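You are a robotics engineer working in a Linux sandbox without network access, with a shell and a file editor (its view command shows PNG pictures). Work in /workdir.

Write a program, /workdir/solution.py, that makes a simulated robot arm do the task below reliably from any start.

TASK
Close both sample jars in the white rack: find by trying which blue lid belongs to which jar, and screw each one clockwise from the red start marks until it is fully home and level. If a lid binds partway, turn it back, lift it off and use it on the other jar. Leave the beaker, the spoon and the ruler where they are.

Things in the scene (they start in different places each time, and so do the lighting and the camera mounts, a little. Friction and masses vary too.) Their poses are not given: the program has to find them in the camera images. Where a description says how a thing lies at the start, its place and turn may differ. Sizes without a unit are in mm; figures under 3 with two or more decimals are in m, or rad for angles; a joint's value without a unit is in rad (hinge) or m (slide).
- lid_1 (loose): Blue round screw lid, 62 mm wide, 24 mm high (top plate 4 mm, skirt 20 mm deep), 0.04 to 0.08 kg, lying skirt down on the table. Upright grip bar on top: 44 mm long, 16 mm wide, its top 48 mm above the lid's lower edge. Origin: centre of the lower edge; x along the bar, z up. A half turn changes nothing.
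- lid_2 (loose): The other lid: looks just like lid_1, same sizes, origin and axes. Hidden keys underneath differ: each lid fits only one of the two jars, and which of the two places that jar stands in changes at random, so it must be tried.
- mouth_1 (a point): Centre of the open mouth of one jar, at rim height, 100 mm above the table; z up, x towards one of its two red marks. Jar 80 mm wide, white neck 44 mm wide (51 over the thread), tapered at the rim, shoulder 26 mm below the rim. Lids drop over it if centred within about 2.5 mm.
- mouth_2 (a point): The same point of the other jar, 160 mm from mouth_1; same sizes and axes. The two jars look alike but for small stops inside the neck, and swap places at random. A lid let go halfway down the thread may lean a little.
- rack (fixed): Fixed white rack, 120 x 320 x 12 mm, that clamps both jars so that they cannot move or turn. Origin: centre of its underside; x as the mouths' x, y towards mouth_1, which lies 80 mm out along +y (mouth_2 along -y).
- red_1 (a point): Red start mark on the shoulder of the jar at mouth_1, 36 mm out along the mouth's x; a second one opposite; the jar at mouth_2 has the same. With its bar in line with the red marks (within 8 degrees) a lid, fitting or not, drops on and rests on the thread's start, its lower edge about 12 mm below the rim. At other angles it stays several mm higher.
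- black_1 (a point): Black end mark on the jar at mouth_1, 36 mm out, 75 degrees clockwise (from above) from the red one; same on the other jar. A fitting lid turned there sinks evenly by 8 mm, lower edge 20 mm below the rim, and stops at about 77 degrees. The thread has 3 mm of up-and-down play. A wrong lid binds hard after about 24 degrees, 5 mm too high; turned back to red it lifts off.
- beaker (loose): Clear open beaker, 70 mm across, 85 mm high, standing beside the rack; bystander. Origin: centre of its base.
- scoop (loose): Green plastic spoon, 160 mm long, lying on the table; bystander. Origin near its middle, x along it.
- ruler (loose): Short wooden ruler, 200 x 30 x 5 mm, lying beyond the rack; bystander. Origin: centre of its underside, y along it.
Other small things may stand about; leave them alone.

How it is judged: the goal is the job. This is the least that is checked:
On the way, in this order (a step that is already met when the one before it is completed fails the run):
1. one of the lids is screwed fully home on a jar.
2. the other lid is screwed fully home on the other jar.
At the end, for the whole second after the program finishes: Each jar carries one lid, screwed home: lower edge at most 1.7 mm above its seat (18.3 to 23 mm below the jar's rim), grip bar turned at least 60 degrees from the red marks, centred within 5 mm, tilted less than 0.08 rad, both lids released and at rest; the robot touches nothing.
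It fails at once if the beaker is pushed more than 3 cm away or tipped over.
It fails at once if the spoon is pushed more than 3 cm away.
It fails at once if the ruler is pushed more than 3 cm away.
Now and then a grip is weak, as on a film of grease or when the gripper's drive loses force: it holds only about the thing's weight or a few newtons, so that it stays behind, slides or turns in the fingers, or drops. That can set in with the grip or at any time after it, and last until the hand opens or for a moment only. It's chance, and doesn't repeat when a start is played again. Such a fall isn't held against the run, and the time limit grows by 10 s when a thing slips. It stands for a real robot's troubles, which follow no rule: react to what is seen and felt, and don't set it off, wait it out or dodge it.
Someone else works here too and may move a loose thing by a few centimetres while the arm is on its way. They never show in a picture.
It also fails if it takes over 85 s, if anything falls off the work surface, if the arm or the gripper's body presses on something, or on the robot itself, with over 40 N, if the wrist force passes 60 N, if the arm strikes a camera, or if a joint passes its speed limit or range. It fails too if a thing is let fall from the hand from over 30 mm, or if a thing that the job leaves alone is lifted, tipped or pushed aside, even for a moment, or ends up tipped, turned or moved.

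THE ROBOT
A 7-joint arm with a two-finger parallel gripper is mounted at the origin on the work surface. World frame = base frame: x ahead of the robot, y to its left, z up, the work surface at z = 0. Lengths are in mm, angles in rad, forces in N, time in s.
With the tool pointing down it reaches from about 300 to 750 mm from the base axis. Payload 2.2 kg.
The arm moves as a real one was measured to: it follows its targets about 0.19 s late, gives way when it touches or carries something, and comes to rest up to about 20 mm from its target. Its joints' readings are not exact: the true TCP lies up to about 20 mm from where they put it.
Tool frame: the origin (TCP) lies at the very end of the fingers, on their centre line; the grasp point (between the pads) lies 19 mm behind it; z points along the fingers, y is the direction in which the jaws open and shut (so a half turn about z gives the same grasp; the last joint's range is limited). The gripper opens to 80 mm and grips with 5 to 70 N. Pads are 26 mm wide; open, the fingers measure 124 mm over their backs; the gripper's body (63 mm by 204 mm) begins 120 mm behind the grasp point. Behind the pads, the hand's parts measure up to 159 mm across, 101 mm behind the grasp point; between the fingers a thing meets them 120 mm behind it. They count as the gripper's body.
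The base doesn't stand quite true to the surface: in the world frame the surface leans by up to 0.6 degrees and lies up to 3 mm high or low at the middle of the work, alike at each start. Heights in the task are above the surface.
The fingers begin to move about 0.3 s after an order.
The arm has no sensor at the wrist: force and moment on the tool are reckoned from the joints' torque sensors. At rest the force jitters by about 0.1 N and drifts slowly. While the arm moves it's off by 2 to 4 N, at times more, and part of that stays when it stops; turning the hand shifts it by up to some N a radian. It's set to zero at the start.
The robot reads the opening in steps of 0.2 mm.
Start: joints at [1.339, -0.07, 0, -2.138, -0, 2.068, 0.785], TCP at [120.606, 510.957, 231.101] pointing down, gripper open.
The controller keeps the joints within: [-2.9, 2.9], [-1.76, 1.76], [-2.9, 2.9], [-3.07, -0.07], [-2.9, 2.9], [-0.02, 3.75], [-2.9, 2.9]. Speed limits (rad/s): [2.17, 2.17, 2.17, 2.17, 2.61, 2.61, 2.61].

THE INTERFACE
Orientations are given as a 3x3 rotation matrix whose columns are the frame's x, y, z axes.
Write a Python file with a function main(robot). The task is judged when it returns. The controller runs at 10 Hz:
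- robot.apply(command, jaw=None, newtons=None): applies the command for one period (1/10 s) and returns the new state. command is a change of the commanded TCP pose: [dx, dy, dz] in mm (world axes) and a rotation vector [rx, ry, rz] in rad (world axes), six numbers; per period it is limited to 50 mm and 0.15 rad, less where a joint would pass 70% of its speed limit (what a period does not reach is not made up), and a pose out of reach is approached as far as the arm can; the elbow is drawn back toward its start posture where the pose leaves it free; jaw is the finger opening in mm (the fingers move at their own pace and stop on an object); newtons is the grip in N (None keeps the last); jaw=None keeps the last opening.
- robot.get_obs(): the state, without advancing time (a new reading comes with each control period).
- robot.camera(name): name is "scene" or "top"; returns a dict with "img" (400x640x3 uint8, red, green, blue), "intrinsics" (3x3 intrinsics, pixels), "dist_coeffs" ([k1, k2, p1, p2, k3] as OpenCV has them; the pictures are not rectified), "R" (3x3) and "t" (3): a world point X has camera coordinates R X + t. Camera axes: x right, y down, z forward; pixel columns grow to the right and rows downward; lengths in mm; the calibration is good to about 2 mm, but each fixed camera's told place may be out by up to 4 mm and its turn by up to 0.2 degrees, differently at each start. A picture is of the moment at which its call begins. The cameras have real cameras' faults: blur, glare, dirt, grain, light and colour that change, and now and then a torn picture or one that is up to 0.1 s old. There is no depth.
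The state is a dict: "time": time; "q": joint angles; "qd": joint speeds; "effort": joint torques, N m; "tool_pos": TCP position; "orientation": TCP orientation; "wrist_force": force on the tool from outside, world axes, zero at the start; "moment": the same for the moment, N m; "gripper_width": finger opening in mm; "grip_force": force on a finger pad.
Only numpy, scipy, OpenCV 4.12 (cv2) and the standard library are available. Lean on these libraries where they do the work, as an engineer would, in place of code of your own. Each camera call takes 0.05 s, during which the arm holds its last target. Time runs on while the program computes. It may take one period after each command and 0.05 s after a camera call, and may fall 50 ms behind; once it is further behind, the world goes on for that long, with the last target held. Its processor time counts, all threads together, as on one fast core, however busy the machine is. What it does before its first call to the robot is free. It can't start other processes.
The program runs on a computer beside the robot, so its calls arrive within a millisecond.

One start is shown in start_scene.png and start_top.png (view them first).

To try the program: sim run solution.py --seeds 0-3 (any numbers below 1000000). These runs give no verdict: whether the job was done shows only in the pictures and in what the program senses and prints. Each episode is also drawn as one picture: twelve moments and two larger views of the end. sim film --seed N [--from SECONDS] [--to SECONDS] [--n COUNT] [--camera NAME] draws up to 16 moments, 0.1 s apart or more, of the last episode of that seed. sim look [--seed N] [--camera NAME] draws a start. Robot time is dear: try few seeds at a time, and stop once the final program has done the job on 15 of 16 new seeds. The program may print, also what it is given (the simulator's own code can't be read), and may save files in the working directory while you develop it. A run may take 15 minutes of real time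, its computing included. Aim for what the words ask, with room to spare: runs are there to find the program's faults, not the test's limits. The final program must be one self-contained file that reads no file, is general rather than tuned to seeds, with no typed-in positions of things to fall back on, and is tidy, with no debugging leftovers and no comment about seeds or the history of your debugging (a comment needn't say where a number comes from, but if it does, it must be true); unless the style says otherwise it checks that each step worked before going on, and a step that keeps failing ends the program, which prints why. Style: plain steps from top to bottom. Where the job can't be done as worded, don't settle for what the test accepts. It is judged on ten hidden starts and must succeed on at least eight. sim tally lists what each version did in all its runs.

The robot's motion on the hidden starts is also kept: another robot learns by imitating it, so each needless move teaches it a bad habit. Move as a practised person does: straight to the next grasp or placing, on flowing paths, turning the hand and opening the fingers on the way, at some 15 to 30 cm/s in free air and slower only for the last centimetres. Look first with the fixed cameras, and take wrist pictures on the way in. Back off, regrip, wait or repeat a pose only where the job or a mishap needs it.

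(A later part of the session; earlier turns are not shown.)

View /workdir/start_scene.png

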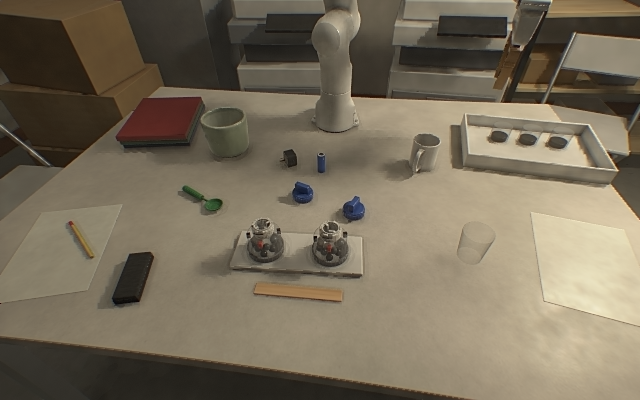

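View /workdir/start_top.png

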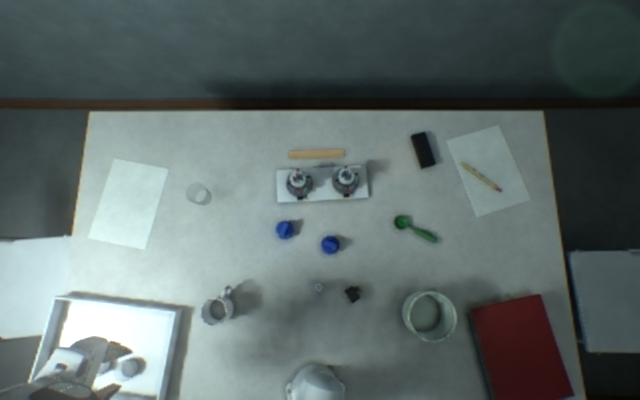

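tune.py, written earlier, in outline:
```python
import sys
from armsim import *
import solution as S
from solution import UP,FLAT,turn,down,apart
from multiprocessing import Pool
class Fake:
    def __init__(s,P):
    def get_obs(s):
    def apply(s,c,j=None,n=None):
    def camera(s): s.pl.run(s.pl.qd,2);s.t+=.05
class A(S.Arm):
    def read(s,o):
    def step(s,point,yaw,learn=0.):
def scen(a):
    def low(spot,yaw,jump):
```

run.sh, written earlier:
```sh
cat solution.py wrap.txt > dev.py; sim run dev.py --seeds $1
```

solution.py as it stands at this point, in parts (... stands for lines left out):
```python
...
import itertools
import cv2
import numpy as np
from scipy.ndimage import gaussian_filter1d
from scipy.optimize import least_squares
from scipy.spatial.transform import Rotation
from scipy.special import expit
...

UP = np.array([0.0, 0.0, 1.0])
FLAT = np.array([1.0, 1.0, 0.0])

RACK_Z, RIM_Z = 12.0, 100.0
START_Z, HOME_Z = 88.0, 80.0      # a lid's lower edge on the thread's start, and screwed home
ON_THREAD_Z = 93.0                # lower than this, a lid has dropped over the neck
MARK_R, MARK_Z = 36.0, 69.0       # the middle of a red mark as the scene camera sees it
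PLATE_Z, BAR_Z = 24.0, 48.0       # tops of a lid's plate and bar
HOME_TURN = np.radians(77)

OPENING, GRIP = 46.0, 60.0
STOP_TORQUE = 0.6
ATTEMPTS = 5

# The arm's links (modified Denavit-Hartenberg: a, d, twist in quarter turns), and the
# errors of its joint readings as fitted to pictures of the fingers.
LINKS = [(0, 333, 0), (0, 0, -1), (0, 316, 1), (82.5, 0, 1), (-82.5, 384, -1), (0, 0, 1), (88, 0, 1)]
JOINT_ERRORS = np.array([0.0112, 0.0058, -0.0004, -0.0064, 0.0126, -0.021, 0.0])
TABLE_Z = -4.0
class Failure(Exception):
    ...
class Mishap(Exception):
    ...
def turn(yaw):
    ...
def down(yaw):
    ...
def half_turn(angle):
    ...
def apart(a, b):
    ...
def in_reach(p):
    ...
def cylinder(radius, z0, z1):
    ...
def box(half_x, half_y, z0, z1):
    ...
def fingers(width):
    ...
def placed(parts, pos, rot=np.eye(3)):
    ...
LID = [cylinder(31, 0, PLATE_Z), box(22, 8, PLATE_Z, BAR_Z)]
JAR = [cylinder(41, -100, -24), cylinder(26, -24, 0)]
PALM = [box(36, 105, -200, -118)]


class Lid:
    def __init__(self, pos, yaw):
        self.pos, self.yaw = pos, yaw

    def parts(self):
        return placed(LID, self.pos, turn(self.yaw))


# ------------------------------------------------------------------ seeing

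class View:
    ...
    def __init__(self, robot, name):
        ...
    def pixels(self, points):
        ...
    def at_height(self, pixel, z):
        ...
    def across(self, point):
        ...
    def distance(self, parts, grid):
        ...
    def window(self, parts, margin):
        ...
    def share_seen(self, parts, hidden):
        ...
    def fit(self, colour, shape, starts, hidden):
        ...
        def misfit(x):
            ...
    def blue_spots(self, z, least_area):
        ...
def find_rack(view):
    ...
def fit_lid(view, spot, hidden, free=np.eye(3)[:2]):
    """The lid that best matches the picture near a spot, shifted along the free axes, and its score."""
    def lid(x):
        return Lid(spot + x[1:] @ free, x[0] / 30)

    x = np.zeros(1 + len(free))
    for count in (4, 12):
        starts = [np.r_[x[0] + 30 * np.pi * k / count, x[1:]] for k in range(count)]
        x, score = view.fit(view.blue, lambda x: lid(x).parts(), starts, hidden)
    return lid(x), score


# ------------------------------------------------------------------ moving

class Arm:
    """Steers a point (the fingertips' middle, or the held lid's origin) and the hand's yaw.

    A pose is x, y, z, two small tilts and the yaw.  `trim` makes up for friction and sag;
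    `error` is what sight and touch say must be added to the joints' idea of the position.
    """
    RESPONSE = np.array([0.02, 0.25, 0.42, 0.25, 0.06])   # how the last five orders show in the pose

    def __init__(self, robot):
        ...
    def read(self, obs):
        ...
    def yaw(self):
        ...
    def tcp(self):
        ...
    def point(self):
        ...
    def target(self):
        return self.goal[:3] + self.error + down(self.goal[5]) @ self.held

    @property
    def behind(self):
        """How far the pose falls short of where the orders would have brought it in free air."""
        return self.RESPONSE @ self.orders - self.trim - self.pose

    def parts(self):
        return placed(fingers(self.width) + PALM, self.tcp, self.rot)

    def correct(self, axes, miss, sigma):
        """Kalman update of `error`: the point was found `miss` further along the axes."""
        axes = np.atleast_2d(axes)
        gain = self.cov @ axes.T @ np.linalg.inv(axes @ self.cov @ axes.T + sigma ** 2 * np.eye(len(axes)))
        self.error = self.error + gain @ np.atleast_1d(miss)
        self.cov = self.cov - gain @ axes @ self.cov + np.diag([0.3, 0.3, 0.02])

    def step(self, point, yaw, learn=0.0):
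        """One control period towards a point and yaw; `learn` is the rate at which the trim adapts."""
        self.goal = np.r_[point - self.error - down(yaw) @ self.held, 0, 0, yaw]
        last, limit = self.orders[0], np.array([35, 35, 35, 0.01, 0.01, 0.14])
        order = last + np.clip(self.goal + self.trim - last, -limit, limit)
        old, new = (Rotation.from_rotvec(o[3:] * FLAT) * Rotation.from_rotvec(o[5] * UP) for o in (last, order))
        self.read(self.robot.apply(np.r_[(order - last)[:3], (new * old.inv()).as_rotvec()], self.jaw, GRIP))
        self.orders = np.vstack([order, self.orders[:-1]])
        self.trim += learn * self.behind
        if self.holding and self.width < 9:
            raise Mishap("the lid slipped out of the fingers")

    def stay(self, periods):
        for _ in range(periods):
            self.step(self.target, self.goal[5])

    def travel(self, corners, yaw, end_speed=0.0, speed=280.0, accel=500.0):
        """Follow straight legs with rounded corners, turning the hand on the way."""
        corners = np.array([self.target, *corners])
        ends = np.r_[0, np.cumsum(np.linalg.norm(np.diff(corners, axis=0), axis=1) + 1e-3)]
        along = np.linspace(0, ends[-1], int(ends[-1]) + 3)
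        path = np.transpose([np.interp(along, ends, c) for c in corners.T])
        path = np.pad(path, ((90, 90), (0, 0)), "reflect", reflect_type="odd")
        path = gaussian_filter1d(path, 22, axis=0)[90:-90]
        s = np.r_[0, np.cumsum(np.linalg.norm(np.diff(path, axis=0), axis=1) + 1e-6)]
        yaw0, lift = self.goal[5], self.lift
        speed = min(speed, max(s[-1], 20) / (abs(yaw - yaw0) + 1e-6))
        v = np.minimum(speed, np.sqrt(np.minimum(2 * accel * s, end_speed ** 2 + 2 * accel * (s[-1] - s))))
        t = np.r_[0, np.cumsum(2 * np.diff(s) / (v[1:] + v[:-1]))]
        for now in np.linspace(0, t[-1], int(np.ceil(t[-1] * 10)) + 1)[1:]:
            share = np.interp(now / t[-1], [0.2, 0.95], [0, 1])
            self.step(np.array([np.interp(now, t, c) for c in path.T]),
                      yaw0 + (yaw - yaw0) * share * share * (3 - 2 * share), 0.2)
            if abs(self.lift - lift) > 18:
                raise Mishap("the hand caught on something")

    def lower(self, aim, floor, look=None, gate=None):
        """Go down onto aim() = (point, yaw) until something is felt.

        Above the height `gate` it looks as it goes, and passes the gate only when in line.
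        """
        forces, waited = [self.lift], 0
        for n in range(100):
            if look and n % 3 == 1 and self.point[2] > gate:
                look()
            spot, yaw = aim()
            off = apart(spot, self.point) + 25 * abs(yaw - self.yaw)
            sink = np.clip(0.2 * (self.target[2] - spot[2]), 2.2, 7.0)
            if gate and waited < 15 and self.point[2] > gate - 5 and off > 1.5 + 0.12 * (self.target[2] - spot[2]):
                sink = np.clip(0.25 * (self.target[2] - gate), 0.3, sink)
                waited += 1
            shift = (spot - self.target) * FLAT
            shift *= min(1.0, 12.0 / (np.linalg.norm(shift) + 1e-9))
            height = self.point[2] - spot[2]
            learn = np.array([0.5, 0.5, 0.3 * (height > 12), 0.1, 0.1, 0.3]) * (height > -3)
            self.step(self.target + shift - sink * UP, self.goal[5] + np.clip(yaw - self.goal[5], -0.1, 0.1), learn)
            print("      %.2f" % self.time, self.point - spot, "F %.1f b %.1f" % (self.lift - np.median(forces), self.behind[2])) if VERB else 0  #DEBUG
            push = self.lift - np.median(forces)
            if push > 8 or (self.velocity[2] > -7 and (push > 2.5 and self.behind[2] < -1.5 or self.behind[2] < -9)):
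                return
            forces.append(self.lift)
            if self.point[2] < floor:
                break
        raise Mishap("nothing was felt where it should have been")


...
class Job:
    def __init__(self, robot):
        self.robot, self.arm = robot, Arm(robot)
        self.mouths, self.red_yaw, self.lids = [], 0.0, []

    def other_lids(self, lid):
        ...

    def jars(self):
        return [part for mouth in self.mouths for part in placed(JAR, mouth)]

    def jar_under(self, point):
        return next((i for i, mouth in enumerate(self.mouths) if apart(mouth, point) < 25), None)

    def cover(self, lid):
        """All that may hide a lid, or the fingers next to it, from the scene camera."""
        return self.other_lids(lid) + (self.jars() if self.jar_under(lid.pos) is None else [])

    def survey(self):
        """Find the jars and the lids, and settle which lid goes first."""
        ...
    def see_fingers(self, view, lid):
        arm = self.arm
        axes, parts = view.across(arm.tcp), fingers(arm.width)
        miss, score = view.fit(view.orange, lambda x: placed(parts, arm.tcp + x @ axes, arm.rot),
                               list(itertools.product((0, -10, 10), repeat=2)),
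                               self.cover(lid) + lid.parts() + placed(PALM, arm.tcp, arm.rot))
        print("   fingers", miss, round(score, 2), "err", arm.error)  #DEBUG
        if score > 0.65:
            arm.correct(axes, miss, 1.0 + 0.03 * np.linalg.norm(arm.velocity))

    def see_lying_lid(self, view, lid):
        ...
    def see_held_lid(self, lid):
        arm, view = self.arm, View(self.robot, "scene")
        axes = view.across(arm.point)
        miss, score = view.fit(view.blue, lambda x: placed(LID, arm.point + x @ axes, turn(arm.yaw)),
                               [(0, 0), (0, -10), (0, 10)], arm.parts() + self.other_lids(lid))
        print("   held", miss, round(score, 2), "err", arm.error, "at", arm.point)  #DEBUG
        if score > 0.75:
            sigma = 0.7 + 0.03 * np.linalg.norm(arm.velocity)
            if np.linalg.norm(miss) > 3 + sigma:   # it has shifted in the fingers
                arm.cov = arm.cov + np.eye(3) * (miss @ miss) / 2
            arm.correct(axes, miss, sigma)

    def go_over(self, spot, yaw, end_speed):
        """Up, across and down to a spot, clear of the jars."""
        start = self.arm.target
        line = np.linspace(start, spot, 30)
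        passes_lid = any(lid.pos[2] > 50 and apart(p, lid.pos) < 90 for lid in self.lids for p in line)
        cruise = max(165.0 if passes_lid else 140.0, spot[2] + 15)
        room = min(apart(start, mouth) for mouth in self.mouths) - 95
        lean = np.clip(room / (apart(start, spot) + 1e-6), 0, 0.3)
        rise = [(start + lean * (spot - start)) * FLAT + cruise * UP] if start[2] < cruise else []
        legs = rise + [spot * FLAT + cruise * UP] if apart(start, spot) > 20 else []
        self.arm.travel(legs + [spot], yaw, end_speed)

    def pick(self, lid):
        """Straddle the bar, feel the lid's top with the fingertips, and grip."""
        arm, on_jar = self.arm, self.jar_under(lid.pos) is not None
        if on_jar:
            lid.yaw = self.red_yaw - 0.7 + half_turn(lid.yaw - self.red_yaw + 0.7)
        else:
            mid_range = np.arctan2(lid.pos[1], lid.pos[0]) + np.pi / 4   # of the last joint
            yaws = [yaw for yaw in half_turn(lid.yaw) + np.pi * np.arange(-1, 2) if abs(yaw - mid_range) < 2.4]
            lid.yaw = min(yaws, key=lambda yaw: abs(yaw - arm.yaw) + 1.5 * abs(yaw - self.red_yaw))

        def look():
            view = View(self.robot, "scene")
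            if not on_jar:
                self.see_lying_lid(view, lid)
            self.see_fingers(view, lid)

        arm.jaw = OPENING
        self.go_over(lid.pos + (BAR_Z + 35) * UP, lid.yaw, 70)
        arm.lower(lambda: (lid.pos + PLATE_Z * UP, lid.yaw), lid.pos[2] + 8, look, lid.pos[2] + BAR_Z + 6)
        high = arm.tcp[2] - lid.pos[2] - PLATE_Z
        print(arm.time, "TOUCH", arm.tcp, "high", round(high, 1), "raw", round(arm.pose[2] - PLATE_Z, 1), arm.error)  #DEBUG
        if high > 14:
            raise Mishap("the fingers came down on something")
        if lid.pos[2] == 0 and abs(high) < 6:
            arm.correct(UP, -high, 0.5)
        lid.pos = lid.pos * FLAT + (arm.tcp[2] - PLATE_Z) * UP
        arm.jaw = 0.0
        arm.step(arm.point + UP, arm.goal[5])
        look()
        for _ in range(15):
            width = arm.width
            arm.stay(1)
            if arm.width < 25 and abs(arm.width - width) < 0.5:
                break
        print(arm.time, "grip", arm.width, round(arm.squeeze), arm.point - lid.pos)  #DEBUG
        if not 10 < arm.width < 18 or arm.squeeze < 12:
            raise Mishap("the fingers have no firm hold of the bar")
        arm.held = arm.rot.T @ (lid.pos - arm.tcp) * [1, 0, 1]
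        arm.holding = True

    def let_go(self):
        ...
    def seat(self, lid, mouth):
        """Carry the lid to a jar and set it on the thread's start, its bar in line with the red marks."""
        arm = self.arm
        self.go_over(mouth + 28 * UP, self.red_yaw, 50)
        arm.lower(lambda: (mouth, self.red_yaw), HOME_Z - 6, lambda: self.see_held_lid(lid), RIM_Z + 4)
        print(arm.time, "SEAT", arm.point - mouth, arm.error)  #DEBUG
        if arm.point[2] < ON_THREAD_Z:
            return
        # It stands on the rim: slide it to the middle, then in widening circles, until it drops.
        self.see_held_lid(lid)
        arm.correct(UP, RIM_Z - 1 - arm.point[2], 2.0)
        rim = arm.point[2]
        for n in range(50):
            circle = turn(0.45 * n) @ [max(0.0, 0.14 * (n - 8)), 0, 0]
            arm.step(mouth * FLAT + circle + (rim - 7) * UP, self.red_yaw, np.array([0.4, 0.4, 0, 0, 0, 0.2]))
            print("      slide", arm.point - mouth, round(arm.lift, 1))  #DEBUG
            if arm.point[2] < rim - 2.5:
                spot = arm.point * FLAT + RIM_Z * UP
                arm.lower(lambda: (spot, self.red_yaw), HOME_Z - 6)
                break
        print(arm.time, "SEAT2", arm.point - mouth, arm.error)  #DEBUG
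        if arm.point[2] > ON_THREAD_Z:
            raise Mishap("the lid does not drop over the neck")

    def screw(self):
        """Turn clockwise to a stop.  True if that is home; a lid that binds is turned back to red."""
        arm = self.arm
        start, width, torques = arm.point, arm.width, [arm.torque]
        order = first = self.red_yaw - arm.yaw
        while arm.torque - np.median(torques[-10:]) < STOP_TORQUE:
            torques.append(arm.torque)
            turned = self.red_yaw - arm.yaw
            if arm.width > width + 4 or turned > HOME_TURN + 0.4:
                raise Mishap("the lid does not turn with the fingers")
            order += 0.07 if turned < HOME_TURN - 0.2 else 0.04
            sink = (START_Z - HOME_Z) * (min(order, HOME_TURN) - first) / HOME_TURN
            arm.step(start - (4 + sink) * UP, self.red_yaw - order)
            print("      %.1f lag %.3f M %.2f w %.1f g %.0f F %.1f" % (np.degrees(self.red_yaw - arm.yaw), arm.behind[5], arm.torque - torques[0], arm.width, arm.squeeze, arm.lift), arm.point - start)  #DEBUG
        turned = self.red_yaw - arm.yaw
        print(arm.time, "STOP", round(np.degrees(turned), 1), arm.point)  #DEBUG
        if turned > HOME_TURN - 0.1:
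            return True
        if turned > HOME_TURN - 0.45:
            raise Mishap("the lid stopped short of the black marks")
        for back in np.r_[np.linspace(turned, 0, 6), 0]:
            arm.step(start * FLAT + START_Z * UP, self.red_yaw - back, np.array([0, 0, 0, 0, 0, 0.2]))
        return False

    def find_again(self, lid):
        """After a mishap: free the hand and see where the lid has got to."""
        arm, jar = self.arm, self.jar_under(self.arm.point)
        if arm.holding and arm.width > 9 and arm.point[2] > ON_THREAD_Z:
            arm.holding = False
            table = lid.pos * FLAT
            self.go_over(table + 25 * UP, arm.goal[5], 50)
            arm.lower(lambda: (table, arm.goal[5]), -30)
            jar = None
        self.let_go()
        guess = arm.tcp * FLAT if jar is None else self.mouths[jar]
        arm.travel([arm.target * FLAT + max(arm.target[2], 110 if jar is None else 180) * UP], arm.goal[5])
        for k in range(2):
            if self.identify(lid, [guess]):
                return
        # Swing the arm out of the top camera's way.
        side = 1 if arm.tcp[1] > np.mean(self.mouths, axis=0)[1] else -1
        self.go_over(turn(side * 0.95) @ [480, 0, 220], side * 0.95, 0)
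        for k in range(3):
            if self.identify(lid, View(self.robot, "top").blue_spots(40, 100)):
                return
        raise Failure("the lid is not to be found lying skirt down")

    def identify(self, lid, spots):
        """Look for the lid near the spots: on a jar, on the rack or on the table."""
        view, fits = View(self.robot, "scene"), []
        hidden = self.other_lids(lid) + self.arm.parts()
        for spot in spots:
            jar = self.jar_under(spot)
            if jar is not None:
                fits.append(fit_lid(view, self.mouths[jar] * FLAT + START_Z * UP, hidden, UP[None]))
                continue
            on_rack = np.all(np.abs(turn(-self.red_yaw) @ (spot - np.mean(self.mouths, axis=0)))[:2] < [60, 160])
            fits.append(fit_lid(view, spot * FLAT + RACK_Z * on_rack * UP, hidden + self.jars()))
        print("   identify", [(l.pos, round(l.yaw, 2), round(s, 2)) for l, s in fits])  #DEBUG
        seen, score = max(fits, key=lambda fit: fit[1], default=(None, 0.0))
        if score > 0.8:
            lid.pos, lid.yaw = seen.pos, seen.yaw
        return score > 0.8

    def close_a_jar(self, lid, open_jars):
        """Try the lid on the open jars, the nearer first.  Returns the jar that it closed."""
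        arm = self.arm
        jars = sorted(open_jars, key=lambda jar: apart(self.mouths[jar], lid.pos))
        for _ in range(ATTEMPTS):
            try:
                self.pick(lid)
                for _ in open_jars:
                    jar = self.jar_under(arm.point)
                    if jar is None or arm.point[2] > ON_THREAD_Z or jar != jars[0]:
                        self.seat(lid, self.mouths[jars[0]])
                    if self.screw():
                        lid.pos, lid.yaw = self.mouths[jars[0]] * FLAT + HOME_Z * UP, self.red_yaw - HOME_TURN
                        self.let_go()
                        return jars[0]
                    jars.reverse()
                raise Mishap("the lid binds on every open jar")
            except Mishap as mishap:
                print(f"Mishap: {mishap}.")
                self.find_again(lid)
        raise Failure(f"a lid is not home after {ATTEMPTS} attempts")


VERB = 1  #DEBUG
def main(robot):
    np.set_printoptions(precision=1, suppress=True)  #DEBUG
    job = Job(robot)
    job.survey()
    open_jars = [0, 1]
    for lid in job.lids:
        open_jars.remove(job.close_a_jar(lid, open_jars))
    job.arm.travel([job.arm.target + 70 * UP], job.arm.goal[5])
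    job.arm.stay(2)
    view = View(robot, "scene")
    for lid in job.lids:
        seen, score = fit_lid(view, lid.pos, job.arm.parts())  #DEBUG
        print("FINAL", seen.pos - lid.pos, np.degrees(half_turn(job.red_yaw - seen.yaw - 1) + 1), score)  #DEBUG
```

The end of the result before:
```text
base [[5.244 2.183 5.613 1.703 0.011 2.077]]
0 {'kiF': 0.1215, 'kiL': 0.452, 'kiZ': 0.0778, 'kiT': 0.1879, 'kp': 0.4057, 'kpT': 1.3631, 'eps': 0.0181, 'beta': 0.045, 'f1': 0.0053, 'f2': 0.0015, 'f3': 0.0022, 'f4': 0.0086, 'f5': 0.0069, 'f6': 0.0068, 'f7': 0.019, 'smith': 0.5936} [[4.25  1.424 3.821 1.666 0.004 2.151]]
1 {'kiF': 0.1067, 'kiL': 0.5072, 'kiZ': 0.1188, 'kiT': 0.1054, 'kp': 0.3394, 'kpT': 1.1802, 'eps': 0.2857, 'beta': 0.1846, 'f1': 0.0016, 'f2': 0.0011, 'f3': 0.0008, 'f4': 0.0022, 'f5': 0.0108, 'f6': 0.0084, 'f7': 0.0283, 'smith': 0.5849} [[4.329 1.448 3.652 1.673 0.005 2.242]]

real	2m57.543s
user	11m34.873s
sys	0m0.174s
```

```bash
cd /workdir; cat > tune2.py <<'E'
import tune as T,numpy as np
from multiprocessing import Pool
b=T.X0.copy();b[:6]=[.12,.45,.08,.19,.4,1.3];b[15]=.6
V=[b]
for ch in({15:0,1:.25},{15:0,1:.33},{15:0,1:.3,4:.6},{15:0,1:.3,3:.1,5:1.},{15:0,1:.3,5:1.6},{15:0,1:.3,0:.05},{15:0,1:.3,2:.15}):
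    v=b.copy()
    for k in ch: v[k]=ch[k]
    V.append(v)
for H in(28,40):
    T.H=H;print(H);print(T.ev(Pool(4),V,range(100,140),0))
E
OMP_NUM_THREADS=1 python3 tune2.py
```

```text
28
[[4.238 1.435 3.857 1.67  0.004 2.134]
 [4.282 1.497 3.843 1.672 0.003 2.089]
 [4.281 1.532 3.726 1.669 0.003 2.104]
 [4.208 1.408 3.265 1.663 0.003 2.198]
 [4.273 1.498 3.586 1.671 0.006 2.096]
 [4.215 1.475 3.801 1.667 0.003 2.1  ]
 [4.193 1.449 3.762 1.654 0.003 2.096]
 [4.271 1.497 3.294 1.67  0.003 2.113]]
40
[[4.097 1.158 3.209 1.813 0.004 2.227]
 [4.148 1.22  3.437 1.814 0.003 2.184]
 [4.184 1.283 3.734 1.817 0.003 2.199]
 [4.08  1.142 3.248 1.813 0.003 2.297]
 [4.259 1.309 3.454 1.815 0.005 2.19 ]
 [4.197 1.297 3.539 1.812 0.003 2.196]
 [4.078 1.176 3.336 1.812 0.003 2.194]
 [4.199 1.275 3.609 1.817 0.003 2.207]]
```

```bash
cd /workdir; cat > ed.py <<'E'
s=open('solution.py').read()
def rep(a,b):
    global s
    assert s.count(a)==1,(s.count(a),a)
    s=s.replace(a,b)
def cut(a,b,new):
    global s
    i=s.index(a);j=s.index(b,i) if b else len(s)
    s=s[:i]+new+s[j:]
rep("36.0, 69.0 ","36.0, 68.0 ")
rep("ATTEMPTS = 5","ATTEMPTS = 6")
rep("""        self.pos, self.yaw = pos, yaw
""","""        self.pos, self.yaw = pos, yaw
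        self.resting_place = pos
""")
cut('    A pose is x','    def read','''    A pose is x, y, z, two small tilts and the yaw.  A PI loop makes up for friction and sag;
    `error` is what sight and touch say must be added to the joints' idea of the position.
    """
    RESPONSE = np.array([0.02, 0.25, 0.42, 0.25, 0.06])   # how the last five goals show in the pose
    STIFFEN = np.array([0.55, 0.55, 0.55, 1.3, 1.3, 0.0])
    MAX_STEP = np.array([35, 35, 35, 0.02, 0.02, 0.14])
    # Integral gains: in free air, when lining up, when sliding on the rim, and for the yaw alone.
    FREE = np.array([0.08, 0.08, 0.08, 0.19, 0.19, 0.1])
    FINE = np.array([0.3, 0.3, 0.08, 0.19, 0.19, 0.2])
    SLIDE = np.array([0.6, 0.6, 0.0, 0.0, 0.0, 0.2])
    YAW = np.array([0.0, 0.0, 0.0, 0.0, 0.0, 0.2])

    def __init__(self, robot):
        self.robot, self.pose = robot, np.zeros(6)
        self.read(robot.get_obs())
        self.goal, self.order, self.trim = self.pose, self.pose, np.zeros(6)
        self.goals = np.tile(self.pose, (len(self.RESPONSE), 1))
        self.error, self.cov = np.zeros(3), np.diag([5.0, 5.0, 2.0]) ** 2
        self.empty_error = self.error
        self.held = np.zeros(3)
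        self.jaw, self.holding = None, False

''')
cut('        """How far the pose falls','    def parts(self):\n        return placed(fingers','''        """How far the pose falls short of where it should be by now."""
        return self.RESPONSE @ self.goals - self.pose

''')
cut('    def correct','    def stay','''    def correct(self, axes, miss, sigma):
        """Kalman update of `error`: the point was found `miss` further along the axes."""
        axes, cov = np.atleast_2d(axes), self.cov + np.diag([1.0, 1.0, 0.02])
        gain = cov @ axes.T @ np.linalg.inv(axes @ cov @ axes.T + sigma ** 2 * np.eye(len(axes)))
        self.error = self.error + gain @ np.atleast_1d(miss)
        self.cov = cov - gain @ axes @ cov

    def step(self, point, yaw, gains=0.0):
        """One control period towards a point and a yaw."""
        self.goal = np.r_[point - self.error - down(yaw) @ self.held, 0, 0, yaw]
        change = np.clip(self.goal + self.trim + self.STIFFEN * self.behind - self.order, -self.MAX_STEP, self.MAX_STEP)
        old, new = (Rotation.from_rotvec(order[3:] * FLAT) * Rotation.from_rotvec(order[5] * UP)
                    for order in (self.order, self.order + change))
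        self.read(self.robot.apply(np.r_[change[:3], (new * old.inv()).as_rotvec()], self.jaw, GRIP))
        self.order, self.goals = self.order + change, np.vstack([self.goal, self.goals[:-1]])
        self.trim = self.trim + gains * self.behind
        if self.holding and self.width < EMPTY:
            raise Mishap("the lid slipped out of the fingers")

    def twist(self, yaw, press, gains=0.0):
        """One period of turning, pressing down a little and otherwise going where the thread leads."""
        self.step((self.point + self.target) / 2 * FLAT + (self.point[2] - press) * UP, yaw, gains)

    def grip(self, origin):
        """Close the fingers on a lid's bar and steer the lid's origin from then on."""
        self.jaw = 0.0
        self.step(self.point + UP, self.goal[5])
        for _ in range(15):
            width = self.width
            self.stay(1)
            if self.width < 25 and abs(self.width - width) < 0.5:
                break
        print(self.time, "grip", self.width, round(self.squeeze), self.point - origin)  #DEBUG
        if not EMPTY < self.width < 18 or self.squeeze < 12:
            raise Mishap("the fingers have no firm hold of the bar")
        self.held = self.rot.T @ (origin - self.tcp) * [1, 0, 1]
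        self.holding, self.empty_error = True, self.error
        self.cov = self.cov + np.diag([4.0, 4.0, 0.0])

    def let_go(self):
        if self.holding:
            self.error = self.empty_error
        self.holding, self.held, self.jaw = False, np.zeros(3), OPENING
        self.step(self.point, self.yaw)
        for _ in range(15):
            if self.width > 22:
                return
            self.stay(1)
        raise Failure("the fingers do not open")

''')
rep("OPENING, GRIP = 46.0, 60.0","OPENING, GRIP = 46.0, 60.0\nEMPTY = 9.0                       # fingers closer than this hold no bar")
rep("[0.2, 0.95]","[0.1, 0.97]")
rep("(3 - 2 * share), 0.2)","(3 - 2 * share), self.FREE)")
cut("            height = self.point[2] - spot[2]\n",'            print("      %.2f"','''            self.step(self.target + shift - sink * UP, self.goal[5] + np.clip(yaw - self.goal[5], -0.1, 0.1),
                      self.FINE * (self.point[2] > spot[2] - 3))
''')
rep("1.0 + 0.03 * np","1.0 + 0.012 * np")
cut("        if score > 0.75:\n            sigma","    def go_over",'''        self.unseen = 0 if score > 0.7 else self.unseen + 1
        if self.unseen > 2:
            raise Mishap("the lid is not to be seen in the fingers")
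        if not self.unseen:
            if np.linalg.norm(miss) > 6:   # it has shifted in the fingers, most likely downwards
                arm.cov = arm.cov + np.diag([0.3, 0.3, 1.0]) * (miss @ miss)
            arm.correct(axes, miss, 0.7 + 0.012 * np.linalg.norm(arm.velocity))

''')
rep("[(0, 0), (0, -10), (0, 10)]","[(0, up) for up in (0, 10, -10, -20)]")
rep("self.mouths, self.red_yaw, self.lids = [], 0.0, []","self.mouths, self.red_yaw, self.lids = [], 0.0, []\n        self.unseen = 0   # pictures in a row in which the held lid was not found")
rep("    def cover(",'''    def jar_engaged(self):
        """The jar over whose neck the held lid has dropped, if any."""
        return self.jar_under(self.arm.point) if self.arm.point[2] < ON_THREAD_Z else None

    def cover(''')
rep("spot[2] + 15)","spot[2] + 10)")
rep("140.0, spot","145.0, spot")
cut("        lid.pos = lid.pos * FLAT + (arm.tcp","        print(arm.time, \"SEAT\"",'''        lid.pos = lid.pos * FLAT + (arm.tcp[2] - PLATE_Z) * UP
        if not on_jar:
            lid.resting_place = lid.pos
        arm.grip(lid.pos)

    def seat(self, lid, mouth):
        """Carry the lid to a jar and set it on the thread's start, its bar in line with the red marks."""
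        arm, self.unseen = self.arm, 0
        self.go_over(mouth + 38 * UP, self.red_yaw, 60)
        arm.lower(lambda: (mouth, self.red_yaw), HOME_Z - 6, lambda: self.see_held_lid(lid), RIM_Z + 4)
''')
rep("RIM_Z - 1 - arm.point[2], 2.0","RIM_Z - 1.5 - arm.point[2], 1.5")
rep("(rim - 7) * UP, self.red_yaw, np.array([0.4, 0.4, 0, 0, 0, 0.2]))","(rim - 4) * UP, self.red_yaw, arm.SLIDE)")
rep("0.14 * (n - 8)","0.14 * (n - 6)")
cut("    def screw",'    def identify','''    def screw(self):
        """Turn the lid clockwise until it stops.  True if it is home there, False if it binds."""
        arm = self.arm
        yaw, width, torques = arm.yaw, arm.width, [arm.torque]
        start = arm.point  #DEBUG
        while arm.torque - np.median(torques[-10:]) < STOP_TORQUE:
            if arm.width > width + 4 or self.red_yaw - yaw > HOME_TURN + 0.55:
                raise Mishap("the lid does not come to a stop in a firm grip")
            torques.append(arm.torque)
            yaw -= 0.08 if self.red_yaw - arm.yaw < HOME_TURN - 0.25 else 0.04
            arm.twist(yaw, 3.5)
            print("      %.1f lag %.3f M %.2f w %.1f g %.0f F %.1f" % (np.degrees(self.red_yaw - arm.yaw), arm.behind[5], arm.torque - torques[0], arm.width, arm.squeeze, arm.lift), arm.point - start) if VERB else 0  #DEBUG
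        turned = self.red_yaw - arm.yaw
        print(arm.time, "STOP", round(np.degrees(turned), 1), arm.point, arm.point - start)  #DEBUG
        return turned > HOME_TURN - 0.1

    def turn_back(self):
        """Turn a lid that binds back to the red marks."""
        arm = self.arm
        width = arm.width
        for yaw in np.r_[np.arange(arm.yaw + 0.05, self.red_yaw, 0.1), [self.red_yaw] * 2]:
            arm.twist(yaw, 0.0, arm.YAW)
        if arm.width > width + 2 or abs(arm.yaw - self.red_yaw) > 0.12:
            raise Mishap("the lid does not turn back to the red marks")

    def find_again(self, lid):
        """After a mishap: free the hand and see where the lid has got to."""
        arm, jar = self.arm, self.jar_under(self.arm.point)
        if arm.holding and arm.width > EMPTY and (jar is None or arm.point[2] > RIM_Z - 4):
            self.go_over(lid.resting_place + 35 * UP, arm.goal[5], 60)
            arm.lower(lambda: (lid.resting_place, arm.goal[5]), -30)
            jar = None
        arm.let_go()
        clear = max(arm.target[2], 110 if jar is None else 180)
        arm.travel([arm.target * FLAT + clear * UP], arm.goal[5])
        if any(self.identify(lid, [arm.tcp, lid.resting_place]) for _ in range(2)):
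            return
        # Swing the arm out of the top camera's way.
        side = 0.95 if arm.tcp[1] > np.mean(self.mouths, axis=0)[1] else -0.95
        self.go_over(turn(side) @ [480, 0, 220], side, 0)
        arm.stay(2)
        if not any(self.identify(lid, View(self.robot, "top").blue_spots(40, 100)) for _ in range(3)):
            raise Failure("the lid is not to be found lying skirt down")

''')
cut("    def close_a_jar",None,'''    def close_a_jar(self, lid, open_jars):
        """Try the lid on the open jars, the nearer first.  Returns the jar that it closed."""
        arm, lost, binds_on = self.arm, False, None
        jars = sorted(open_jars, key=lambda jar: apart(self.mouths[jar], lid.pos))
        for _ in range(ATTEMPTS):
            try:
                if lost:
                    self.find_again(lid)
                    lost = False
                if not arm.holding:
                    self.pick(lid)
                jar = self.jar_engaged()
                if jar is not None and jar == binds_on:
                    self.turn_back()
                    jar = None
                if jar is None:
                    jar = jars[-1] if jars[0] == binds_on else jars[0]
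                    self.seat(lid, self.mouths[jar])
                if self.screw():
                    lid.pos, lid.yaw = self.mouths[jar] * FLAT + HOME_Z * UP, self.red_yaw - HOME_TURN
                    arm.let_go()
                    return jar
                binds_on, reason = jar, "it binds"
            except Mishap as mishap:
                print(f"Mishap: {mishap}.")
                lost, reason = True, mishap
        raise Failure(f"a lid is not home after {ATTEMPTS} attempts ({reason})")

    def looks_home(self, lid):
        """Whether the released lid sits low on its jar with its bar towards the black marks."""
        view = View(self.robot, "scene")
        seen, score = fit_lid(view, lid.pos, self.arm.parts() + self.other_lids(lid), UP[None])
        s2, _ = fit_lid(view, lid.pos, self.arm.parts())  #DEBUG
        print("FINAL z %.1f yaw %.0f s %.2f" % (seen.pos[2], np.degrees(half_turn(self.red_yaw - seen.yaw - 1) + 1), score), s2.pos - lid.pos)  #DEBUG
        return score > 0.7 and seen.pos[2] < HOME_Z + 4.5 and abs(half_turn(seen.yaw - lid.yaw)) < 0.4

    def withdraw(self):
        self.arm.travel([self.arm.target + 80 * UP], self.arm.goal[5])
        self.arm.stay(2)


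VERB = 0  #DEBUG
def main(robot):
    np.set_printoptions(precision=1, suppress=True)  #DEBUG
    job = Job(robot)
    try:
        job.survey()
        first, second = job.lids
        first_jar = job.close_a_jar(first, [0, 1])
        second_jar = job.close_a_jar(second, [1 - first_jar])
        job.withdraw()
        for lid, jar in ((first, first_jar), (second, second_jar)):
            if not any(job.looks_home(lid) for _ in range(3)):
                print("A lid does not look home; screwing it on again.")
                job.close_a_jar(lid, [jar])
                job.withdraw()
                if not any(job.looks_home(lid) for _ in range(3)):
                    raise Failure("a lid felt home twice but does not look it")
        print("Both jars are closed.")
    except (Failure, Mishap) as reason:
        print(f"Stopped: {reason}.")
''')
open('solution.py','w').write(s)
E
python3 ed.py && sh run.sh 2-5
```

```text
seed 2: ran (39.2 s)
  peaks (forces smoothed over 0.04 s; joint_speed as a share of its limit): {'wrist_N': 7.79, 'joint_speed': 0.64}; upsets: ['lid_1 was moved 19 mm at 1.9 s']
  printed:
    jars [array([584.9,  46.9, 100. ]), array([ 553.6, -110. ,  100. ])] -0.1969059906291308 [(array([444.8, 228.7,   0. ]), np.float64(1.91), np.float64(0.89)), (array([ 366.2, -266.9,    0. ]), np.float64(0.63), np.float64(0.94))]
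       lid [15.4 -7.8] 0.9
       lid moved [15.9 -8.   0. ] -0.011439582631123546 0.91
       fingers [ 0.9 -1.5] 0.93 err [0. 0. 0.]
       lid [-1.9  0.3] 0.89
       fingers [ 0.7 -0.6] 0.94 err [ 1.2  0.5 -0.2]
       lid [-4.6  1.5] 0.9
       fingers [-0.1 -0.6] 0.94 err [ 1.9  0.9 -0.3]
    4.65 TOUCH [455.5 219.6  23.9] high -0.1 raw 0.3 [ 2.2  0.8 -0.4]
    5.45 grip 13.770000000000001 60 [ 3.4 -2.3 24.1]
       held [1.7 2.4] 0.91 err [ 2.3  0.8 -0.3] at [579.6  53.5 141.5]
       held [0.8 1.5] 0.93 err [ 0.6  1.7 -0.3] at [579.5  47.5 125.6]
       held [0.3 0.5] 0.93 err [-0.9  2.1 -0.3] at [585.5  48.2 115.1]
       held [0.  0.3] 0.93 err [-1.3  2.3 -0.3] at [584.7  45.5 108.4]
       held [0.  0.4] 0.92 err [-1.6  2.2 -0.3] at [586.7  49.6 106.4]
    10.7 SEAT [  0.    1.1 -12.4] [-1.9  2.2 -0.3]
    11.7 STOP 33.5 [582.5  44.7  85.5] [-2.5 -3.3 -2.1]
       held [-0.5 -1. ] 0.93 err [-1.9  2.2 -0.3] at [ 555.8 -100.7  137.3]
       held [-0.6 -0.9] 0.93 err [-1.6  2.1 -0.3] at [ 554.5 -106.4  126.3]
       held [ 0.  -0.8] 0.93 err [-0.9  2.  -0.3] at [ 550.4 -111.9  117.7]
       held [-0.2 -0.1] 0.94 err [-0.4  2.2 -0.3] at [ 552.8 -109.1  108. ]
       held [0.2 0.1] 0.93 err [-0.3  2.1 -0.3] at [ 553.  -110.8  104.7]
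    16.25 SEAT [  0.2  -0.2 -12.9] [-0.4  2.2 -0.3]
    18.45 STOP 80.1 [ 550.3 -112.3   79.8] [-3.6 -2.1 -7.3]
       lid [0.1 0. ] 0.94
       fingers [ 3.4 -1.8] 0.91 err [ 2.3  0.8 -0.3]
       lid [-0.1  0. ] 0.94
       fingers [ 3.  -1.8] 0.9 err [ 2.3  1.4 -0.3]
       lid [-0.  -0.1] 0.93
       fingers [ 1.4 -0.7] 0.9 err [ 2.4  3.1 -0.4]
    23.5 TOUCH [ 366.6 -267.8   21.9] high -2.1 raw -1.7 [ 2.4  3.7 -0.4]
    24.3 grip 15.606 5 [ 2.7  0.2 24.2]
    Mishap: the fingers have no firm hold of the bar.
       identify [(array([ 368.5, -269.5,    0. ]), np.float64(0.64), np.float64(0.94)), (array([ 368.4, -269.5,    0. ]), np.float64(0.64), np.float64(0.94))]
       lid [ 0. -0.] 0.94
       fingers [ 0.8 -1. ] 0.91 err [3.9 4.3 1. ]
       lid [ 0. -0.] 0.93
       fingers [ 0.5 -0.7] 0.89 err [4.2 4.9 1. ]
    28.05 TOUCH [ 369.2 -270.2   22.9] high -1.1 raw -2.0 [4.4 5.3 1. ]
    28.85 grip 12.852 60 [ 2.3 -0.9 24.1]
       held [-3.9  1.9] 0.94 err [4.9 5.5 1.5] at [573.2  45.1 146.1]
       held [-1.5  0.8] 0.93 err [3.8 2.8 1.5] at [583.5  40.3 124.7]
       held [-0.2  0.3] 0.94 err [3.2 1.8 1.5] at [583.8  47.5 114.9]
       held [0.1 0.1] 0.93 err [3.  1.6 1.5] at [586.8  41.8 107. ]
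       held [-0.   0.5] 0.93 err [3.  1.7 1.5] at [587.4  47.8 105.9]
    34.1 SEAT [  0.2   0.3 -11.5] [2.6 1.6 1.5]
    36.2 STOP 79.8 [584.7  45.6  81.3] [-0.4 -1.5 -7.2]
    FINAL z 78.4 yaw 81 s 0.92 [1.7 0.2 0. ]
    FINAL z 80.1 yaw 80 s 0.90 [ 0.1 -1.6  0. ]
    Both jars are closed.
    data/r_218657_12371.pkl
seed 3: ran (26.0 s)
  peaks (forces smoothed over 0.04 s; joint_speed as a share of its limit): {'wrist_N': 7.87, 'joint_speed': 0.46}; upsets: ['lid_1 was moved 25 mm at 2.6 s']
  printed:
    jars [array([658. , 118.7, 100. ]), array([664.2, -41.1, 100. ])] 0.03852535712814236 [(array([503.9, -39.1,   0. ]), np.float64(2.23), np.float64(0.92)), (array([367.9, 228.3,   0. ]), np.float64(0.69), np.float64(0.87))]
       lid [ 0.3 -0.2] 0.9
       fingers [-2.3 -2.1] 0.93 err [0. 0. 0.]
       lid [-1.2  0.2] 0.9
       fingers [-0.6 -1.6] 0.93 err [ 1.2 -1.9 -0.3]
       lid [-0.4  0. ] 0.89
       fingers [-0.2 -0.4] 0.92 err [ 2.7 -2.6 -0.6]
    4.05 TOUCH [366.3 228.9  22.9] high -1.1 raw -0.4 [ 2.9 -2.7 -0.6]
    4.85 grip 13.923000000000002 59 [ 1.5  0.8 24.4]
       held [3.1 1.6] 0.91 err [ 4.1 -2.9  0.4] at [648.7 122.1 138.8]
       held [1.  0.1] 0.91 err [ 3.  -0.9  0.4] at [655.3 121.  122.6]
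       held [0.  0.4] 0.91 err [ 2.9 -0.2  0.4] at [660.2 121.2 115. ]
       held [-0.2 -0.2] 0.91 err [ 2.6 -0.2  0.4] at [657.4 121.1 107. ]
       held [0.1 0.3] 0.91 err [ 2.8 -0.4  0.4] at [659.1 120.6 105.2]
    9.5 SEAT [ -0.4   0.2 -11.6] [ 2.6 -0.3  0.4]
    11.7 STOP 81.0 [658.3 119.6  81.3] [ 0.7  0.7 -7.1]
       lid [-11.4  20.3] 0.91
       lid moved [-12.4  21.2   0. ] -0.017486020134647617 0.91
       fingers [2.9 0.5] 0.93 err [ 4.1 -2.9  0.4]
       lid [-3.9 -0.9] 0.9
       fingers [3.1 0.1] 0.89 err [ 3.9 -2.5  0.4]
       lid [-1.1  0.7] 0.9
       fingers [0.7 0. ] 0.9 err [ 3.6 -1.3  0.3]
       lid [-1.6  0.1] 0.9
       fingers [ 1.  -0.1] 0.91 err [ 3.6 -0.9  0.3]
    16.3 TOUCH [485.  -17.8  23.7] high -0.3 raw -0.6 [ 3.5 -0.4  0.3]
    17.1 grip 13.617 60 [ 1.7  0.5 24.6]
       held [-0.3  1.5] 0.93 err [ 3.7 -0.4  0.5] at [657.8 -37.  131.6]
       held [-0.   0.9] 0.93 err [ 3.1 -0.6  0.5] at [666.3 -38.7 123.1]
       held [0.  0.1] 0.93 err [ 2.  -0.9  0.5] at [662.4 -39.6 116.3]
       held [-0.2  0.3] 0.92 err [ 2.  -0.9  0.5] at [663.9 -41.  104.6]
    20.9 SEAT [  0.2  -0.5 -11.8] [ 1.7 -1.1  0.5]
    23.0 STOP 78.8 [664.8 -42.4  81.1] [ 0.4 -0.8 -7.1]
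    FINAL z 76.6 yaw 78 s 0.90 [ 3.  -1.1  0. ]
    FINAL z 77.0 yaw 77 s 0.92 [ 2.9 -0.2  0. ]
    Both jars are closed.
    data/r_218641_10986.pkl
seed 4: ran (38.2 s)
  peaks (forces smoothed over 0.04 s; joint_speed as a share of its limit): {'wrist_N': 6.37, 'joint_speed': 0.37}
  printed:
    jars [array([567. ,  13.7, 100. ]), array([ 534.6, -143. ,  100. ])] -0.20386310617742867 [(array([388.1, 263.5,   0. ]), np.float64(-0.22), np.float64(0.93)), (array([ 392.4, -202.2,    0. ]), np.float64(-0.44), np.float64(0.96))]
       lid [0.5 0.2] 0.94
       fingers [2.5 4.4] 0.91 err [0. 0. 0.]
       lid [0.1 0.3] 0.94
       fingers [0.7 1.4] 0.9 err [-3.8  0.6  0.8]
       lid [1.2 0.9] 0.92
       fingers [-0.1  0.3] 0.9 err [-5.1  0.6  1. ]
    5.65 TOUCH [ 395.3 -201.4   23.8] high -0.2 raw -1.2 [-5.3  0.5  1. ]
    6.45 grip 13.617 60 [ 3.6 -0.1 24.5]
       held [-1.7 -1. ] 0.93 err [-5.1  0.5  1.2] at [ 523.7 -149.5  137. ]
       held [-1.3 -1.9] 0.93 err [-4.3 -0.1  1.2] at [ 535.5 -148.2  123.3]
       held [-0.2 -0. ] 0.93 err [-1.9 -0.2  1.2] at [ 535.6 -143.5  114. ]
       held [-0.   0.2] 0.93 err [-1.9 -0.3  1.2] at [ 533.6 -142.9  108.3]
       held [0.1 0.5] 0.92 err [-2.  -0.4  1.2] at [ 533.6 -143.1  104.4]
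    10.3 SEAT [ 1.1 -0.2 -5.1] [-2.4 -0.5  1.2]
       held [0.5 0.1] 0.92 err [-2.4 -0.5  1.2] at [ 535.7 -143.2   94.9]
          slide [ 1.6  0.3 -4.9] 2.9
          slide [ 1.6  0.3 -4.9] 3.2
          slide [ 1.6  0.3 -4.9] 3.2
          slide [ 1.6  0.3 -5. ] 3.4
          slide [ 1.6  0.3 -5. ] 3.7
          slide [ 1.6  0.3 -5.1] 4.2
          slide [ 1.6  0.2 -5.1] 4.6
          slide [ 1.6  0.2 -5.2] 4.8
          slide [ 1.6  0.2 -5.3] 5.2
          slide [ 1.6  0.1 -5.3] 5.6
          slide [ 1.6  0.  -5.4] 6.0
          slide [ 1.6 -0.  -5.4] 5.5
          slide [ 1.5 -0.  -5.4] 5.1
          slide [ 1.5 -0.1 -5.4] 5.2
          slide [ 1.4 -0.2 -5.4] 5.1
          slide [ 1.4 -0.2 -5.3] 4.9
          slide [ 1.3 -0.2 -5.3] 5.0
          slide [ 1.3 -0.1 -5.3] 4.8
          slide [ 1.3 -0.1 -5.3] 4.6
          slide [ 1.2 -0.  -5.3] 5.1
          slide [ 1.   0.1 -5.2] 4.4
          slide [ 0.8  0.1 -5. ] 4.1
          slide [ 0.6  0.2 -4.9] 4.4
          slide [ 0.4  0.1 -4.9] 4.3
          slide [ 0.3  0.1 -4.8] 4.2
          slide [ 0.3  0.  -4.8] 4.3
          slide [ 0.2 -0.1 -4.8] 4.5
          slide [ 0.2 -0.3 -4.8] 4.8
          slide [ 0.2 -0.4 -4.7] 5.2
          slide [ 0.2 -0.4 -4.8] 5.2
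          slide [ 0.2 -0.3 -4.8] 5.2
          slide [ 0.2 -0.2 -4.8] 4.9
          slide [ 0.2 -0.2 -4.8] 5.1
          slide [ 0.3 -0.  -4.8] 4.9
          slide [ 0.3  0.1 -4.8] 4.9
          slide [ 0.3  0.2 -4.8] 5.0
          slide [ 0.3  0.2 -4.7] 4.7
          slide [ 0.2  0.2 -4.7] 4.3
          slide [ 0.2  0.1 -4.7] 3.8
          slide [ 0.1  0.  -4.7] 3.8
          slide [ 0.  -0.2 -4.7] 3.9
          slide [-0.  -0.4 -4.7] 4.5
          slide [-0.1 -0.5 -4.7] 4.9
          slide [-0.1 -0.5 -4.7] 4.9
          slide [-0.  -0.5 -4.7] 4.7
          slide [ 0.1 -0.4 -4.6] 4.1
          slide [ 0.2 -0.1 -4.6] 3.9
          slide [ 0.2  0.2 -4.6] 4.0
          slide [ 0.3  0.6 -4.6] 3.5
          slide [ 0.4  0.9 -4.6] 3.5
    15.35 SEAT2 [ 0.4  0.9 -4.6] [-2.1 -0.   1.7]
    Mishap: the lid does not drop over the neck.
       identify [(array([ 534.6, -143. ,   83.2]), np.float64(2.78), np.float64(0.94)), (array([ 403.8, -198.9,    0. ]), np.float64(0.93), np.float64(0.67))]
       fingers [-0.9 -0.5] 0.91 err [-5.1  0.5  1.2]
       fingers [-0.2 -0.2] 0.9 err [-4.8  0.2  1.2]
       fingers [-0.2 -0.4] 0.91 err [-4.6  0.1  1.2]
    18.85 TOUCH [ 535.  -143.1  111.2] high 4.0 raw 86.1 [-4.4  0.1  1.2]
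    19.75 grip 16.064999999999998 1 [ 0.8 -0.6 24.3]
    Mishap: the fingers have no firm hold of the bar.
       identify [(array([ 534.6, -143. ,   92.3]), np.float64(0.15), np.float64(0.87)), (array([ 427.6, -191.4,    0. ]), np.float64(-0.54), np.float64(0.9))]
       lid [ 0.1 -0.3] 0.92
       fingers [0.4 0.6] 0.91 err [-4.4  0.1  1.2]
       lid [-0.5 -0. ] 0.91
       fingers [0.7 0.2] 0.88 err [-4.6  0.1  1.2]
       lid [-2.6  0.6] 0.89
       fingers [0.4 0.4] 0.89 err [-4.8  0.4  1.2]
    Mishap: nothing was felt where it should have been.
       identify [(array([ 428. , -191.5,    0. ]), np.float64(2.6), np.float64(0.92)), (array([ 427.9, -191.5,    0. ]), np.float64(2.6), np.float64(0.91))]
       lid [-0.2 -0.1] 0.92
       fingers [-0.4  0.3] 0.91 err [-5.1  0.5  1.2]
       lid [-1.4 -0.2] 0.9
       fingers [0.1 0.1] 0.9 err [-5.1  0.3  1.2]
    Mishap: nothing was felt where it should have been.
       identify [(array([ 427.8, -191.6,    0. ]), np.float64(2.61), np.float64(0.92)), (array([ 427.7, -191.6,    0. ]), np.float64(-0.54), np.float64(0.92))]
       lid [-0.1 -0. ] 0.92
       fingers [ 0. -0.] 0.91 err [-5.2  0.3  1.2]
       lid [-1.2 -0.2] 0.9
       fingers [ 0.1 -0.2] 0.9 err [-5.2  0.3  1.2]
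    Mishap: nothing was felt where it should have been.
       identify [(array([ 427.7, -191.6,    0. ]), np.float64(2.61), np.float64(0.92)), (array([ 427.4, -191.7,    0. ]), np.float64(-0.51), np.float64(0.92))]
       lid [-0.  0.] 0.92
       fingers [0.1 0.2] 0.91 err [-5.1  0.4  1.2]
       lid [-1.2 -0.2] 0.9
       fingers [-0.2 -0.2] 0.9 err [-5.2  0.4  1.2]
    Mishap: nothing was felt where it should have been.
    Stopped: a lid is not home after 6 attempts (nothing was felt where it should have been).
    data/r_218645_7125.pkl
seed 5: ran (32.3 s)
  peaks (forces smoothed over 0.04 s; joint_speed as a share of its limit): {'wrist_N': 11.57, 'joint_speed': 0.44}
  printed:
    jars [array([638.2, 141.6, 100. ]), array([621.4, -17.5, 100. ])] -0.10493345091572033 [(array([ 501.1, -131.1,    0. ]), np.float64(1.51), np.float64(0.94)), (array([346.7, 308.3,   0. ]), np.float64(0.86), np.float64(0.95))]
       lid [0.1 0. ] 0.95
       fingers [-3.6 -1.4] 0.93 err [0. 0. 0.]
       lid [-0.8  0.2] 0.95
       fingers [-0.7 -1.1] 0.92 err [ 0.4 -2.7 -0.2]
    3.8 TOUCH [345.6 309.5  23.3] high -0.7 raw -0.2 [ 1.2 -3.6 -0.4]
    4.6 grip 13.770000000000001 60 [ 0.   2.4 24.5]
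       held [2.7 2.6] 0.93 err [ 2.  -3.7  0.2] at [629.2 146.5 140.3]
       held [0.8 0.5] 0.92 err [ 0.1 -1.8  0.2] at [634.1 144.7 122.3]
       held [-0.1  0.4] 0.92 err [-0.4 -1.2  0.2] at [640.1 144.2 116.1]
       held [0.  0.3] 0.92 err [-0.7 -1.3  0.2] at [637.3 144.5 106.8]
       held [-0.1  0.1] 0.92 err [-0.9 -1.2  0.2] at [639.7 143.2 104.8]
    9.25 SEAT [ -1.3  -0.3 -11.8] [-1.1 -1.3  0.2]
    10.25 STOP 34.6 [636.3 142.   86.2] [-0.6  0.7 -2. ]
       held [-0.7 -0.3] 0.94 err [-1.1 -1.3  0.2] at [624.3 -10.3 135.7]
       held [-0.8 -0.2] 0.94 err [-0.9 -1.5  0.2] at [620.4 -14.1 127.8]
       held [-0. -0.] 0.93 err [-0.7 -1.9  0.2] at [618.1 -17.1 116.8]
       held [ 0.2 -0.1] 0.93 err [-0.6 -1.9  0.2] at [620.5 -18.5 108.6]
       held [0.1 0. ] 0.94 err [-0.6 -1.8  0.2] at [619.9 -16.7 104. ]
    14.8 SEAT [ -0.9   0.7 -12.4] [-0.6 -1.7  0.2]
    16.9 STOP 79.6 [619.4 -18.5  80.6] [-1.2 -1.6 -7. ]
       lid [1.5 0.5] 0.91
       fingers [ 1.8 -0.3] 0.95 err [ 2.  -3.7  0.2]
       lid [ 0.2 -0.1] 0.91
       fingers [ 1.5 -0.7] 0.94 err [ 1.9 -3.4  0.2]
       lid [-5.9 -1.8] 0.9
       lid moved [-7. -2.  0.] -0.5980285952302165 0.91
       fingers [ 0.9 -0.1] 0.95 err [ 1.9 -2.7  0.2]
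    20.95 TOUCH [ 496.1 -133.5   23.6] high -0.4 raw -0.6 [ 1.8 -2.3  0.1]
    21.75 grip 13.923000000000002 59 [ 1.5 -0.9 24.1]
       held [ 1.  10.4] 0.93 err [ 2.1 -2.2  0.4] at [630.7 137.  146.3]
       held [0.1 0. ] 0.82 err [-1.4 -1.1 10.5] at [635.3 140.5 133. ]
       held [0.3 0.6] 0.83 err [-1.4 -1.  10.6] at [639.4 142.5 120.8]
       held [-0.   0.1] 0.83 err [-1.7 -0.8 10.7] at [638.8 141.2 111.8]
    25.65 SEAT [ 3.5 -1.4 10.4] [-1.7 -0.8 10.7]
       held [0.1 0.7] 0.83 err [-1.7 -0.8 10.7] at [641.6 140.3 110.4]
          slide [-8.  -0.4 -0.8] 4.6
          slide [-7.1 -0.5 -0.7] 3.4
          slide [-4.8 -0.9 -1.1] -0.4
          slide [-4.3 -1.5 -4.5] -0.0
    26.8 SEAT2 [ -2.3  -2.5 -10.6] [-13.2   0.1  -0.4]
    29.3 STOP 87.1 [625.6 130.9  82.4] [-10.3  -8.3  -7. ]
    FINAL z 78.4 yaw 74 s 0.95 [ 1.3 -0.4  0. ]
    FINAL z 78.4 yaw 79 s 0.92 [0.5 0.7 0. ]
    Both jars are closed.
    data/r_218648_11257.pkl
seed 2 drawn, picture: /workdir/pics/film_29_2.png
seed 3 drawn, picture: /workdir/pics/film_29_3.png
seed 4 drawn, picture: /workdir/pics/film_29_4.png
seed 5 drawn, picture: /workdir/pics/film_29_5.png
4 run
```

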